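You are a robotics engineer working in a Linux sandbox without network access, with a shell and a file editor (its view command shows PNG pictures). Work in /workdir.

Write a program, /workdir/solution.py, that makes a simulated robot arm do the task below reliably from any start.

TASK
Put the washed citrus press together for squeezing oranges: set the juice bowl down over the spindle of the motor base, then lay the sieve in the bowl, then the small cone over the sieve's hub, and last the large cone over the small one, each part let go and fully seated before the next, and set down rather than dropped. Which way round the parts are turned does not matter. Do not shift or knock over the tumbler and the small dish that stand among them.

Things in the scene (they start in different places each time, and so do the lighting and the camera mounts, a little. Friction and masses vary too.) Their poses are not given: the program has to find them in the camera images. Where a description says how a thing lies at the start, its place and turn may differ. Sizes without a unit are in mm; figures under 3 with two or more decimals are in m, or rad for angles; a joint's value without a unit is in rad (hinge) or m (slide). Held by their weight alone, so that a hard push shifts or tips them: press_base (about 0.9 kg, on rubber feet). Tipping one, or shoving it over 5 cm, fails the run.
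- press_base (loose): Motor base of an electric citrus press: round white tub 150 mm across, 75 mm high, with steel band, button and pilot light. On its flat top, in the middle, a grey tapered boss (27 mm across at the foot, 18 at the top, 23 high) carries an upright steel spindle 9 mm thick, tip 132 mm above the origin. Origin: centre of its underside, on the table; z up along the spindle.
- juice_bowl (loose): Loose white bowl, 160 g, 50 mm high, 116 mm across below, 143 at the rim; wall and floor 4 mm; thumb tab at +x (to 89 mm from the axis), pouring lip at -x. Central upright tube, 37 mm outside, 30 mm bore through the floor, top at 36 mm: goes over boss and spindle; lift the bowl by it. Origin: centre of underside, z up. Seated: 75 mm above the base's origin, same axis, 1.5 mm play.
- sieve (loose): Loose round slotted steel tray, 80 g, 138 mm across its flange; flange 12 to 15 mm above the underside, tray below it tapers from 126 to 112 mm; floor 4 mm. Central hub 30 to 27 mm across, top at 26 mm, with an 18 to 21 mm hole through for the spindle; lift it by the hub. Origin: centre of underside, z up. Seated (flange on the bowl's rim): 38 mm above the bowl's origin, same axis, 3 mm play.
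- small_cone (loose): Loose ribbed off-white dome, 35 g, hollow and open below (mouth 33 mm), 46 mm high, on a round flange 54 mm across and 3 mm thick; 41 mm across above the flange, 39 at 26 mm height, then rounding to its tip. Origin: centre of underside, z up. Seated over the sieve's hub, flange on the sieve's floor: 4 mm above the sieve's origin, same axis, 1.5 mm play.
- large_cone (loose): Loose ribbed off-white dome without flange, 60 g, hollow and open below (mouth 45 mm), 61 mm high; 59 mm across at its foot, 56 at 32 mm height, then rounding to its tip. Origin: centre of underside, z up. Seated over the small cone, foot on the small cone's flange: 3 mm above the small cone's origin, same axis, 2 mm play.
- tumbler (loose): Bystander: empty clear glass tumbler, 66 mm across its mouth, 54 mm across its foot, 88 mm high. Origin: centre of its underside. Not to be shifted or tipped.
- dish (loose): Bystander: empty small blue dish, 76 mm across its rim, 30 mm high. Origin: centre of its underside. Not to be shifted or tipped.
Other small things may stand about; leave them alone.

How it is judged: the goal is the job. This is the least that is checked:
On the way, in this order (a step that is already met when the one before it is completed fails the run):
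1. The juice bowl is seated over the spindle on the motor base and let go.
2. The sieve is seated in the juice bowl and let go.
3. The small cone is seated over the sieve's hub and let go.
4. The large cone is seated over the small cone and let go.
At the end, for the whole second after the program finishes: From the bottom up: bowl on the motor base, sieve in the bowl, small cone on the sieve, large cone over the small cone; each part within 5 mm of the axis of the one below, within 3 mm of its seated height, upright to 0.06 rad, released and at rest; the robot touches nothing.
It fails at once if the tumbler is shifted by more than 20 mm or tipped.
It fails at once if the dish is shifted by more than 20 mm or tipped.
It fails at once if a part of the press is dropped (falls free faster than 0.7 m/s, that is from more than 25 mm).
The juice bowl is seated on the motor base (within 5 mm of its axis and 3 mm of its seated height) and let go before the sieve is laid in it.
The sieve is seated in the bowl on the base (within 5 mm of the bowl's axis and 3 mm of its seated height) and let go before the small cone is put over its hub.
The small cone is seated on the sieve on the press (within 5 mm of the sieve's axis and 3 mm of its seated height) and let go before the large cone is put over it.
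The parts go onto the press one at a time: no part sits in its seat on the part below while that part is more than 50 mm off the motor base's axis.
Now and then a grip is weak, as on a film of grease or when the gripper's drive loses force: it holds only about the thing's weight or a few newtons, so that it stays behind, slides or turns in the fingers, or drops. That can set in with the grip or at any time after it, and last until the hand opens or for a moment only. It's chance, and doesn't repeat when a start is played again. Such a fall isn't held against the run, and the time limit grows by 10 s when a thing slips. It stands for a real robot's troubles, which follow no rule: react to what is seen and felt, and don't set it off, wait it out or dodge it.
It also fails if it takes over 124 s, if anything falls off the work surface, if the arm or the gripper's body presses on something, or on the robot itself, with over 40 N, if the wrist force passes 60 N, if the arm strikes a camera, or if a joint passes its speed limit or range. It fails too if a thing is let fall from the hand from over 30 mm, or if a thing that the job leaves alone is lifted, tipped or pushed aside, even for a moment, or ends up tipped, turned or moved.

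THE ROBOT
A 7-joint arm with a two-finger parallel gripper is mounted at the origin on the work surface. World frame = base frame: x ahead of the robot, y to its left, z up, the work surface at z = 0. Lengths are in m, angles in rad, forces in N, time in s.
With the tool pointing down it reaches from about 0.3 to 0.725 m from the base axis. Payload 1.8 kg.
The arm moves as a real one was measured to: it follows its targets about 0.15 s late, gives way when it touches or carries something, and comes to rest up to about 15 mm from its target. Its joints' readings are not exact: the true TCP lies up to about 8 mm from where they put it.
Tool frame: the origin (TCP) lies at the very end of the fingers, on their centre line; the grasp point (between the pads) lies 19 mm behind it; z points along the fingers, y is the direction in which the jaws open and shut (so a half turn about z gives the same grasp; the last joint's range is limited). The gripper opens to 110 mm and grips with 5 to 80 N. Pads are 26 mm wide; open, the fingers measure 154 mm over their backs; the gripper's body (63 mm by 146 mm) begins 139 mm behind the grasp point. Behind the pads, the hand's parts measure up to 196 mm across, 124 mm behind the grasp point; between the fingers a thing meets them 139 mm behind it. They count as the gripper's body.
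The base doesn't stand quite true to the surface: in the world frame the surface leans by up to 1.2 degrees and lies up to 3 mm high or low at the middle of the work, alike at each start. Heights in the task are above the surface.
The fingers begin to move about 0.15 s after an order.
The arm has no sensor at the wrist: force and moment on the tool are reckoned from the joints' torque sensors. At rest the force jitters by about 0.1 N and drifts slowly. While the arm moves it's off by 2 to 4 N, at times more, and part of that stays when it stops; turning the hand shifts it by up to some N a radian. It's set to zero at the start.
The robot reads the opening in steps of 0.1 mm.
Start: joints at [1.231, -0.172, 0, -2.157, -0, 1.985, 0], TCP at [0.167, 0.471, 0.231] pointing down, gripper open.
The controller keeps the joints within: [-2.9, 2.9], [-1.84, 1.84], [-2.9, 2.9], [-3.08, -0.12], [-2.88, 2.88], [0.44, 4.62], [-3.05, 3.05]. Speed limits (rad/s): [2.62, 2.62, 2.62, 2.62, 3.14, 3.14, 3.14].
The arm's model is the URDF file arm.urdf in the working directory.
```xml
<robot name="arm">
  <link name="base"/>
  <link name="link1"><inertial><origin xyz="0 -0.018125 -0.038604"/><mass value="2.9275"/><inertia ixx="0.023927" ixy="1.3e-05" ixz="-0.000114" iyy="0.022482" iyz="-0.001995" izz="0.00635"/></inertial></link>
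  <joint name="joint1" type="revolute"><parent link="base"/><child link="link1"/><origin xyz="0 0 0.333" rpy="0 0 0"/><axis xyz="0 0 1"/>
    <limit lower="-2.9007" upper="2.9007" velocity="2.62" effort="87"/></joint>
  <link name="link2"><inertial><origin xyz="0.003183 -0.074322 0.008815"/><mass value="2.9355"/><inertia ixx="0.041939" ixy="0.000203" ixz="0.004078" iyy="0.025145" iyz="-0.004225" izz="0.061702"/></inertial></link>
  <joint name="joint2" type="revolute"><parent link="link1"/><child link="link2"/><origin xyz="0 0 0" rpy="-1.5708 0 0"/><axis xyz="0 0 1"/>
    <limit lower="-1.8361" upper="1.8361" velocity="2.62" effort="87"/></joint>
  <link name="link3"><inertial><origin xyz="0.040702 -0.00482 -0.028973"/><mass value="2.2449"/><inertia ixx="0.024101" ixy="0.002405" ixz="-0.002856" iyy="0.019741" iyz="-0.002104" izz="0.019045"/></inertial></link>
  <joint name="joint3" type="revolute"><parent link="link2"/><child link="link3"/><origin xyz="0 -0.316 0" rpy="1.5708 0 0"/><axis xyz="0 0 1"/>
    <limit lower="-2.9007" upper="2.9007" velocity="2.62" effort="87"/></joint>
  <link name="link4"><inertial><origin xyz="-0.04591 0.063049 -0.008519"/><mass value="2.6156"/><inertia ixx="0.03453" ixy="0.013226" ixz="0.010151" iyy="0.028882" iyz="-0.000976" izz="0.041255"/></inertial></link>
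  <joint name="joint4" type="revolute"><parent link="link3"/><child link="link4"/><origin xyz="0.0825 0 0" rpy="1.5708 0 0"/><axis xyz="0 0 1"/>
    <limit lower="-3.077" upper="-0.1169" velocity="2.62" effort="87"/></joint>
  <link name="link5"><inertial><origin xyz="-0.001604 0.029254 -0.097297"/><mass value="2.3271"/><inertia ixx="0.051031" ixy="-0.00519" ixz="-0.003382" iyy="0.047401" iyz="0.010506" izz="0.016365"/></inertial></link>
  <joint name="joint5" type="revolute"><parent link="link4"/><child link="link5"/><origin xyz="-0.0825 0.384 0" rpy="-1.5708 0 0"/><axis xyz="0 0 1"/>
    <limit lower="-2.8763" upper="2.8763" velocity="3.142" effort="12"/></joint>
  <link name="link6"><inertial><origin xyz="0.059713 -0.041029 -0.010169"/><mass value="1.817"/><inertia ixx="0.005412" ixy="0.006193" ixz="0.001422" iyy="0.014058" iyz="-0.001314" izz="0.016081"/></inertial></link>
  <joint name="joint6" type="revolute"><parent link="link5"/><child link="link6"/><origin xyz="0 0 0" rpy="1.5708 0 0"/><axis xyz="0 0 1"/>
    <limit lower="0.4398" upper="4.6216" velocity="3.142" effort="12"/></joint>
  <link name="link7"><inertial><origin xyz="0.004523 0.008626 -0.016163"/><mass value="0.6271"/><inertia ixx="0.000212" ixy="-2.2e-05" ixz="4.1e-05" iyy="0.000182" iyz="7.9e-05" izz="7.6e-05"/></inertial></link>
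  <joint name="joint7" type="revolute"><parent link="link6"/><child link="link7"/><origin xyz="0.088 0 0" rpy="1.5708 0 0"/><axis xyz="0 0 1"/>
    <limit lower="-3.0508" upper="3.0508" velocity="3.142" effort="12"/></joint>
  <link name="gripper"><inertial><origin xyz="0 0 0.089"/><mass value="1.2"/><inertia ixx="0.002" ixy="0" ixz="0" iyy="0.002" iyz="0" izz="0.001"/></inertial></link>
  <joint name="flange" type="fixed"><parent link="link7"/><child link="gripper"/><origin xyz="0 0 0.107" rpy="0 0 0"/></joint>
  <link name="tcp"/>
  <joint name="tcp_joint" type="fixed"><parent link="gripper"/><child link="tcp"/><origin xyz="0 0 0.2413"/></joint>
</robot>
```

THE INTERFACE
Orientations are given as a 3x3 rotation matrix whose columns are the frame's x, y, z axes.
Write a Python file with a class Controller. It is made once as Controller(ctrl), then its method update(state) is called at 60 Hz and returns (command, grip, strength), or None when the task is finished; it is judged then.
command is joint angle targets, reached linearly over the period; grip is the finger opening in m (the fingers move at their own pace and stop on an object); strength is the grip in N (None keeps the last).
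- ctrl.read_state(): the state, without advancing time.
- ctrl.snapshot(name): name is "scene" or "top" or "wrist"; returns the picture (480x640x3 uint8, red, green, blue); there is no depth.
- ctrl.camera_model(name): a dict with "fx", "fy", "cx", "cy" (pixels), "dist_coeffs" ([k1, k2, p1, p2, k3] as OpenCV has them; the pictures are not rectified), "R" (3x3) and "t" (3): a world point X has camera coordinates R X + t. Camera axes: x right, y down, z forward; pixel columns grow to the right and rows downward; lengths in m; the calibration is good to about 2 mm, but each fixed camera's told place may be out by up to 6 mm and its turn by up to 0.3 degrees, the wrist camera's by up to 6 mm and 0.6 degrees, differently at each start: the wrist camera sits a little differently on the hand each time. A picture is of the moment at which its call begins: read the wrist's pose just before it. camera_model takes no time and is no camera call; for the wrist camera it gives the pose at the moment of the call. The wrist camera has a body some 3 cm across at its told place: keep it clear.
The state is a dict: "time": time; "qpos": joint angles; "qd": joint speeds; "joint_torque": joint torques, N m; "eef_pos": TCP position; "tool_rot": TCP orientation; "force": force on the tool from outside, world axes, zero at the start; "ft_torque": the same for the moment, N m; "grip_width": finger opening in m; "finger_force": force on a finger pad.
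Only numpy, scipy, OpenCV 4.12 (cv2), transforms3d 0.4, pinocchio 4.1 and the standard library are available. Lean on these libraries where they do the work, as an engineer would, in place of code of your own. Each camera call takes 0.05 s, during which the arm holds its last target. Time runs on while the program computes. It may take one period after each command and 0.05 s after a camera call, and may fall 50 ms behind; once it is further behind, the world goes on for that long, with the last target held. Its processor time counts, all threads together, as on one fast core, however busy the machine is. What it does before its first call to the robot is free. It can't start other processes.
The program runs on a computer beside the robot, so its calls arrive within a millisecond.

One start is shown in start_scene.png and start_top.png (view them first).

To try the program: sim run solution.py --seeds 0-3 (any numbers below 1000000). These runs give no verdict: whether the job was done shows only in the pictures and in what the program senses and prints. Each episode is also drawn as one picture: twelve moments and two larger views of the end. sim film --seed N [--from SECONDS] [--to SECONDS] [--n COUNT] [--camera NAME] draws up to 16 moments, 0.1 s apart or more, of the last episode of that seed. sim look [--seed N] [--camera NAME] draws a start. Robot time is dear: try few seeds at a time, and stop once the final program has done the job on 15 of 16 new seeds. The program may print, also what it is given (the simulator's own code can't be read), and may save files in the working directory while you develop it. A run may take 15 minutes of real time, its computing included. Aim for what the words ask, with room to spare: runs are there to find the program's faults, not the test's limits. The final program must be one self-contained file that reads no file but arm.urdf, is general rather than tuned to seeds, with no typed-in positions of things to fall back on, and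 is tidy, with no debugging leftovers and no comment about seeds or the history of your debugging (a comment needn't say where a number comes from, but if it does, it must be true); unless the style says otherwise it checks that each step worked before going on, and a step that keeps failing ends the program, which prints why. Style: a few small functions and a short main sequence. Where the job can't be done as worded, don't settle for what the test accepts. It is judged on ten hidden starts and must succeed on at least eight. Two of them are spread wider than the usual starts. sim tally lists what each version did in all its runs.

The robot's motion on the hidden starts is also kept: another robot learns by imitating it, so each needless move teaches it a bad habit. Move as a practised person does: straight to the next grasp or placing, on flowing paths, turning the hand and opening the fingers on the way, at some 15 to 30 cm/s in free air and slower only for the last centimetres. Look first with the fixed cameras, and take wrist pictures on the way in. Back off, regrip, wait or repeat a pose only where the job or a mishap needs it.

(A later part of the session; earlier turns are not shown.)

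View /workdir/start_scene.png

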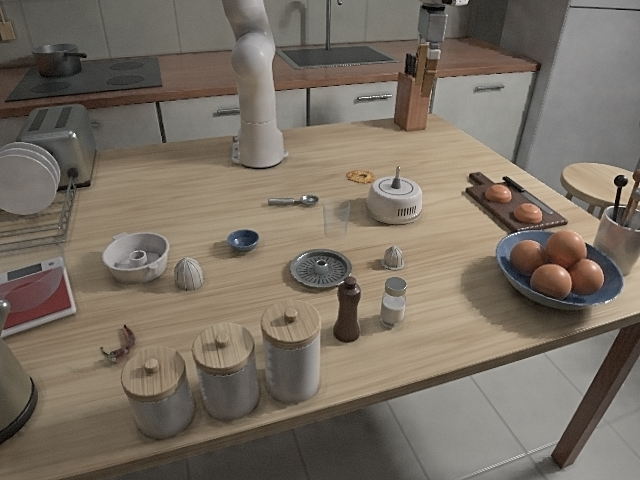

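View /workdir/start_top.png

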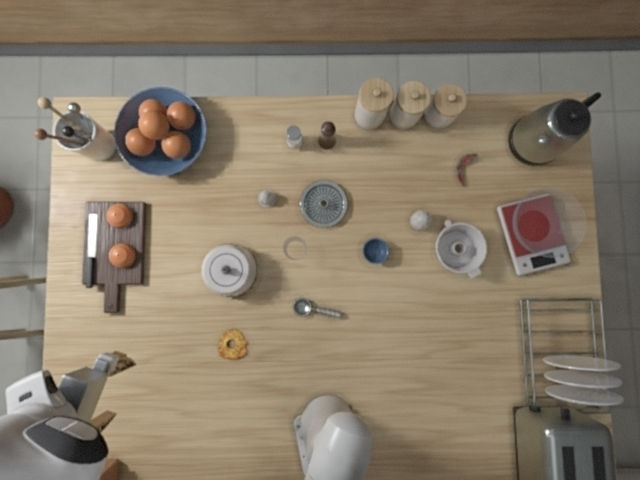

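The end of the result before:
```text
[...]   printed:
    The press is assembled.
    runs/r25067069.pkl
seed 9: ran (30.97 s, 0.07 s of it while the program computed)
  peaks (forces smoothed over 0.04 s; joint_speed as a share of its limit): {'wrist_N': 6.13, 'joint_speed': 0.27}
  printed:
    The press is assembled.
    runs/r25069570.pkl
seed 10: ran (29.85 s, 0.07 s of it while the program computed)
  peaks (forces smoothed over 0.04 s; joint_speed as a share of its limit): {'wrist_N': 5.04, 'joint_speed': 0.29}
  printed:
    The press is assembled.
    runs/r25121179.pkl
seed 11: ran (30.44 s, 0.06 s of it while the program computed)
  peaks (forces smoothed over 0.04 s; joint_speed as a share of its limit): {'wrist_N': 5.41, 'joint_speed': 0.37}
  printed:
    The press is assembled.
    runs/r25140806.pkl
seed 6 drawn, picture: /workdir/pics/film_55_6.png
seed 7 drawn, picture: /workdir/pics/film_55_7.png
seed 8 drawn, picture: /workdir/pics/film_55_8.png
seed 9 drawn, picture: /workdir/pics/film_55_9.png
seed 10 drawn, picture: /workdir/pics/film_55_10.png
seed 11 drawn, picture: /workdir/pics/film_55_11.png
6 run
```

```bash
cd /workdir; cat > st.py <<'E'
import pickle,sys,numpy as np,cv2, solution as S
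np.set_printoptions(precision=1,suppress=True,linewidth=200)
ims=[]
for f in sys.argv[1:]:
    L=pickle.load(open(f,'rb')); lg=L['log']; t=np.array([l[0]['time'] for l in lg]); ph=[l[4] for l in lg]; F=np.array([l[0]['force'] for l in lg]); P=np.array([l[0]['eef_pos'] for l in lg]); o=[]
    for i in range(1,len(lg)):
        if ph[i]=='set_down'!=ph[i-1]:
            j=i
            while ph[j]=='set_down': j+=1
            m=[m for m in L['meas'] if L['pics'][m['pic']][0]['time']>t[j]][0]; h=[k for k in L['meas'] if k['name']==m['name'] and L['pics'][k['pic']][0]['time']<t[j]][-1]
            v=(P[j-10,2]-P[j-4,2])/(t[j-4]-t[j-10])
            o.append('v%2.0f Fz%4.1f Fxy%3.1f d%s tip%4.1f'%(v*1e3,(F[i:j+5,2]-F[i,2]).max(),np.linalg.norm(F[i:j-3,:2]-np.median(F[i:j,:2],0),axis=1).max(),(m['x']-m['guess'])*1e3,(P[j,2]-m['x'][2])*1e3))
    sup={}
    for m in L['meas']: sup[m['name'][:2]]=min(sup.get(m['name'][:2],1),round(float(m['s'][m['seen']].mean()),2))
    print(f[5:-4],' | '.join(o),'\n      ',sup,'fails',[(m['pic'],m['name']) for m in L['meas'] if m['pos'] is None],'cpu',int(max(m['cpu'] for m in L['meas'])*1e3))
    a,b=L['fixed'][0][2],L['fixed'][-2][2]; ims.append(np.dstack([b[...,1],b[...,1],a[...,1]])[70:380,60:600])
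ims+=[ims[0]*0]*(-len(ims)%3)
cv2.imwrite('c.png',np.vstack([np.hstack(ims[i:i+3]) for i in range(0,len(ims),3)]))
E
python st.py runs/r25*; python rep.py runs/r25080634.pkl >/dev/null
```

View /workdir/a.png

View /workdir/c.png

```text
r25053429 v19 Fz 6.9 Fxy2.1 d[-1.9  2.7 -0.9] tip12.4 | v17 Fz 5.9 Fxy1.5 d[1.5 0.1 1.4] tip 7.6 | v18 Fz10.0 Fxy1.8 d[ 1.2  0.5 -0.5] tip 7.8 | v25 Fz 7.6 Fxy1.2 d[ 1.4 -0.2 -0.2] tip 9.7 
       {'bo': 0.44, 'ba': 0.68, 'si': 0.66, 'sm': 0.53, 'la': 0.58} fails [] cpu 49
r25067069 v22 Fz 8.2 Fxy1.7 d[ 0.4 -0.4 -0.3] tip10.9 | v23 Fz 8.1 Fxy1.6 d[ 0.2  0.8 -0.8] tip 7.4 | v22 Fz 7.1 Fxy2.2 d[ 2.8 -2.2 -2. ] tip 5.4 | v25 Fz 6.9 Fxy1.0 d[ 0.4  0.6 -1.8] tip 7.3 
       {'bo': 0.49, 'ba': 0.54, 'si': 0.58, 'sm': 0.61, 'la': 0.45} fails [] cpu 43
r25069570 v23 Fz 9.5 Fxy2.5 d[-2.1  3.  -1.5] tip10.7 | v16 Fz 9.5 Fxy1.7 d[1.1 0.4 1.2] tip 7.9 | v21 Fz 7.2 Fxy1.7 d[-0.3  0.1 -0.9] tip 4.7 | v25 Fz 8.3 Fxy1.7 d[ 1.2  0.  -0.1] tip 8.0 
       {'bo': 0.44, 'ba': 0.55, 'si': 0.53, 'sm': 0.48, 'la': 0.49} fails [] cpu 49
r25080634 v23 Fz 6.3 Fxy1.4 d[-0.8  2.4 -1.1] tip11.9 | v12 Fz 5.9 Fxy1.6 d[0.9 0.1 1.2] tip 8.1 | v19 Fz 6.8 Fxy2.3 d[-0.6 -0.2 -0.7] tip 5.4 | v20 Fz 6.5 Fxy1.5 d[ 1.2 -0.7  1.2] tip12.2 
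       {'bo': 0.42, 'ba': 0.65, 'si': 0.6, 'sm': 0.41, 'la': 0.59} fails [] cpu 47
r25121179 v21 Fz 7.3 Fxy1.7 d[-1.4  2.1 -0.5] tip11.6 | v16 Fz 6.8 Fxy1.8 d[1.6 0.  1. ] tip 7.9 | v20 Fz 5.8 Fxy1.1 d[-0.8 -0.1 -1.7] tip 6.7 | v25 Fz 7.9 Fxy1.7 d[ 1.1 -0.8  0.4] tip 7.5 
       {'bo': 0.48, 'ba': 0.61, 'si': 0.69, 'sm': 0.52, 'la': 0.65} fails [] cpu 53
r25140806 v28 Fz 6.5 Fxy2.1 d[ 0.1 -0.5  4.6] tip 9.1 | v26 Fz 9.6 Fxy1.6 d[ 0.5  0.8 -1.9] tip 5.1 | v22 Fz 8.8 Fxy1.7 d[ 5.5 -1.8 -0.3] tip 3.5 | v26 Fz 8.3 Fxy1.2 d[ 0.3 -0.7 -3. ] tip 4.1 
       {'bo': 0.39, 'ba': 0.47, 'si': 0.43, 'sm': 0.6, 'la': 0.51} fails [] cpu 55
```

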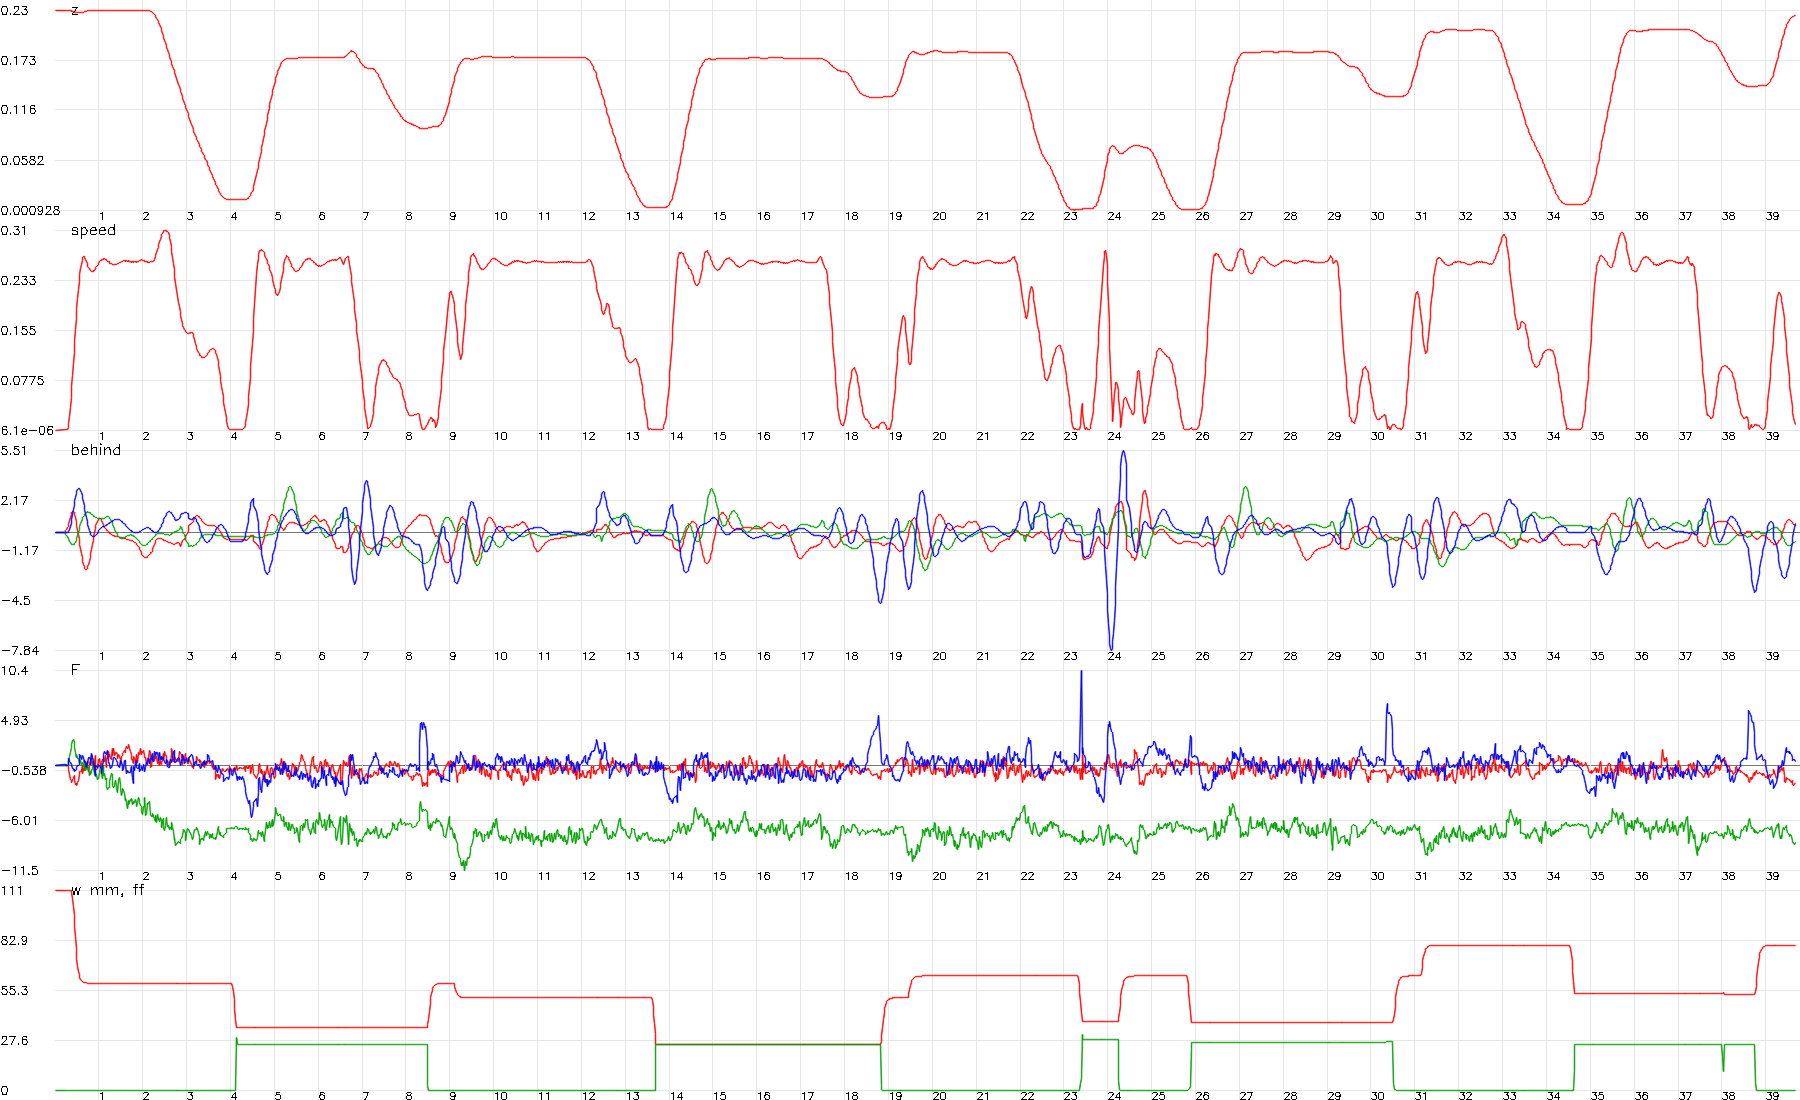

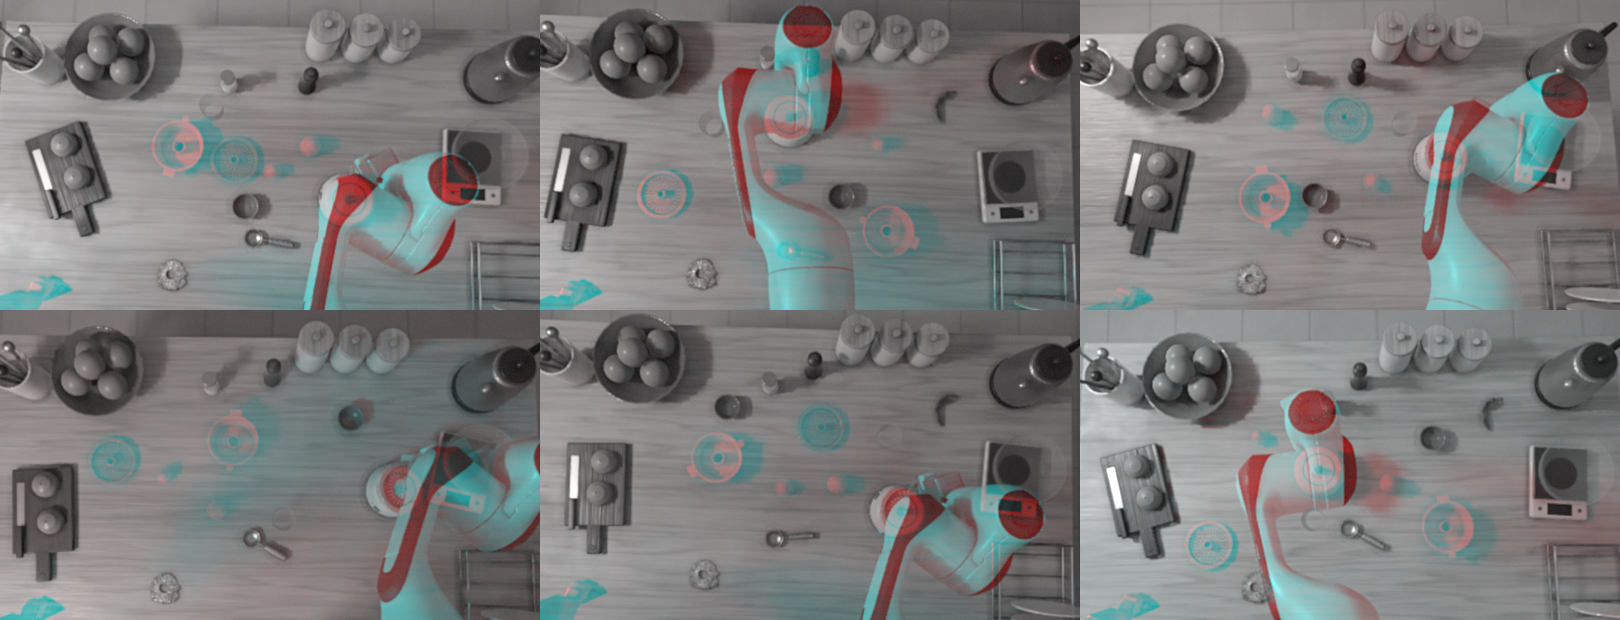

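```bash
cd /workdir; python rep.py runs/r25080634.pkl | grep -E "small"; cp /tmp/p14.png /tmp/q1.png;  cp /tmp/p13.png /tmp/q0.png; python rep.py runs/r25140806.pkl; python - <<'E'
import cv2,numpy as np,pickle
print(pickle.load(open('runs/r25140806.pkl','rb'))['mount'][1]*1e3)
z=lambda f:cv2.resize(cv2.imread(f)[130:430,200:540],None,fx=2,fy=2,interpolation=cv2.INTER_CUBIC)
cv2.imwrite('a.png',np.vstack([np.hstack([z('/tmp/q0.png'),z('/tmp/q1.png'),z('/tmp/p6.png')]),np.hstack([z('/tmp/p11.png'),z('/tmp/p16.png'),z('/tmp/p17.png')])]))
E
```

View /workdir/a.png

```text
12 22.00 small cone ok  [535.1 271.2 -10.3] d [  3.6   2.9 -10.3] tool [-14.  -13.8 164.7] yaw -1.04 seen 1.00 sup 0.77 cpu 39
13 22.33 small cone ok  [534.6 272.   -7.1] d [-0.5  0.8  3.2] tool [-1.9 -0.4 99. ] yaw -1.04 seen 1.00 sup 0.78 cpu 4
14 23.83 small cone ok  [529.8 276.   -6.3] d [ -3.3   4.5 -16.8] tool [-6.3  2.2 26.5] yaw -1.04 seen 0.57 sup 0.61 cpu 4
15 24.43 small cone ok  [527.7 279.8  -6.6] d [-7.2  8.   0.5] tool [-10.6   2.1  76.3] yaw -1.04 seen 1.00 sup 0.77 cpu 7
16 26.30 small cone ok  [525.8 283.9  15.6] d [-1.8  3.9  5.8] tool [-4.6  0.2  2.5] yaw -1.04 seen 0.51 sup 0.75 cpu 4
17 29.00 small cone ok  [ 496.  -277.8  177.1] d [-1.   1.2 -2.6] tool [-6.1  0.4  5.1] yaw -1.04 seen 0.51 sup 0.71 cpu 3
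19 30.93 small cone ok  [ 492.2 -375.3  125.2] d [-0.6 -0.2 -0.7] tool [-6.8  1.9 20.5] yaw -1.04 seen 1.00 sup 0.41 cpu 4
[((0.0), 'approach'), ((3.68), 'grip'), ((4.81), 'carry'), ((7.29), 'set_down'), ((8.44), 'let_go'), ((9.01), 'approach'), ((11.31), 'grip'), ((12.26), 'carry'), ((14.71), 'set_down'), ((15.71), 'let_go'), ((16.27), 'approach'), ((17.66), 'grip'), ((18.79), 'carry'), ((20.59), 'set_down'), ((21.52), 'let_go'), ((22.11), 'approach'), ((23.49), 'grip'), ((24.72), 'carry'), ((26.59), 'set_down'), ((27.89), 'let_go'), ((28.48), 'move_until')]
 1  3.39 bowl       ok  [ 382.6 -281.8    5.6] d [ 4.1 -7.1  5.6] tool [-18.   14.7 149.1] yaw 1.23 seen 0.88 sup 0.39 cpu 51
 2  3.67 bowl       ok  [ 382.5 -279.7    5.7] d [-0.1  2.1  0.1] tool [  0.1   1.4 107.2] yaw 1.23 seen 0.89 sup 0.54 cpu 7
 3  5.16 bowl       ok  [ 382.7 -276.4   22.2] d [0.6 2.6 0.2] tool [ 3.2 -0.5 10.8] yaw 1.23 seen 0.64 sup 0.49 cpu 14
 4  6.72 bowl       ok  [495.2 -32.1 164.7] d [-0.1  0.3  0. ] tool [ 3.4 -0.7 10.7] yaw 1.23 seen 0.64 sup 0.44 cpu 11
 4  6.72 base       ok  [546.3  78.4  -1.4] d [ 1.2 -0.6 -1.4] tool [124.4  10.1 177.1] yaw 1.23 seen 0.82 sup 0.47 cpu 55
 5  6.88 bowl       ok  [511.1   3.7 165.2] d [-0.  -0.2  0.1] tool [ 3.2 -0.7 10.7] yaw 1.23 seen 0.64 sup 0.48 cpu 15
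 5  6.88 base       ok  [547.1  78.1  -0.7] d [ 0.8 -0.3  0.8] tool [ 85.2   8.1 176.6] yaw 1.23 seen 0.64 sup 0.50 cpu 3
 6  9.01 bowl       ok  [547.2  77.5  78.9] d [ 0.1 -0.5  4.6] tool [ 2.5 -1.5 25.3] yaw 1.23 seen 0.86 sup 0.43 cpu 12
 7 10.84 sieve      ok  [345.4 398.5  -8.2] d [10.5  4.7 -8.2] tool [ 16.6  -5.9 161.4] yaw 1.23 seen 0.97 sup 0.51 cpu 50
 8 11.31 sieve      ok  [344.1 399.7 -10.3] d [-1.3  1.2 -2.1] tool [ 0.3 -4.  82.6] yaw 1.23 seen 0.85 sup 0.72 cpu 7
 9 12.61 sieve      ok  [344.9 400.    8.6] d [1.3 0.7 2.9] tool [0.6 0.  6.6] yaw 1.23 seen 0.69 sup 0.68 cpu 11
10 14.26 sieve      ok  [500.6 156.2 166.1] d [-0.   0.  -0.7] tool [0.6 0.  7.3] yaw 1.23 seen 0.70 sup 0.67 cpu 10
11 16.27 sieve      ok  [547.6  78.4 115. ] d [ 0.5  0.8 -1.9] tool [ 0.6 -0.2 20.7] yaw 1.23 seen 0.82 sup 0.64 cpu 7
12 17.32 small cone ok  [655.9 253.1  -1.3] d [ 9.6 -3.9 -1.3] tool [ 16.4  13.5 157. ] yaw 1.23 seen 1.00 sup 0.78 cpu 46
13 17.66 small cone ok  [654.7 251.7  -4.6] d [-1.2 -1.4 -3.3] tool [ -0.8  -1.  105.8] yaw 1.23 seen 1.00 sup 0.85 cpu 3
14 19.14 small cone ok  [656.2 253.7  15.3] d [1.4 2.  4.6] tool [2.  0.1 4.4] yaw 1.23 seen 0.60 sup 0.84 cpu 4
15 20.09 small cone ok  [598.2 159.9 170.9] d [-0.   0.   0.1] tool [2.  0.1 4.3] yaw 1.23 seen 0.60 sup 0.62 cpu 7
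16 20.43 sieve      ok  [546.5  75.2 115. ] d [-1.2 -3.2  0. ] tool [-15.6  -2.3  50.5] yaw 1.23 seen 0.45 sup 0.48 cpu 3
17 22.11 small cone ok  [551.9  73.5 118.7] d [ 5.5 -1.8 -0.3] tool [ 1.7  5.3 18.2] yaw 1.23 seen 0.97 sup 0.60 cpu 3
18 23.23 large cone ok  [ 508.4 -130.7   -6.4] d [-0.3 -7.5 -6.4] tool [-23.    4.6 160.5] yaw 1.23 seen 1.00 sup 0.58 cpu 44
19 23.49 large cone ok  [ 508.1 -127.5   -5.5] d [-0.2  3.2  0.9] tool [ -0.7  -0.8 115.2] yaw 1.23 seen 1.00 sup 0.66 cpu 3
20 25.09 large cone ok  [ 509.3 -124.5   17.5] d [2.5 2.7 5.7] tool [3.2 0.1 6.1] yaw 1.23 seen 0.68 sup 0.59 cpu 3
21 26.04 large cone ok  [531.1 -13.4 195.2] d [0.3 0.2 0.3] tool [3.5 0.3 5.8] yaw 1.23 seen 0.67 sup 0.66 cpu 3
22 26.36 sieve      ok  [550.4  74.2 114.9] d [ 3.9 -1.1 -0.1] tool [20.4  1.4 76.3] yaw 1.23 seen 0.55 sup 0.43 cpu 3
23 28.48 large cone ok  [550.7  73.4 118.9] d [ 0.3 -0.7 -3. ] tool [ 2.9  0.2 19.6] yaw 1.23 seen 1.00 sup 0.51 cpu 3
[-5.81185175  3.06658357  1.40203913]
```

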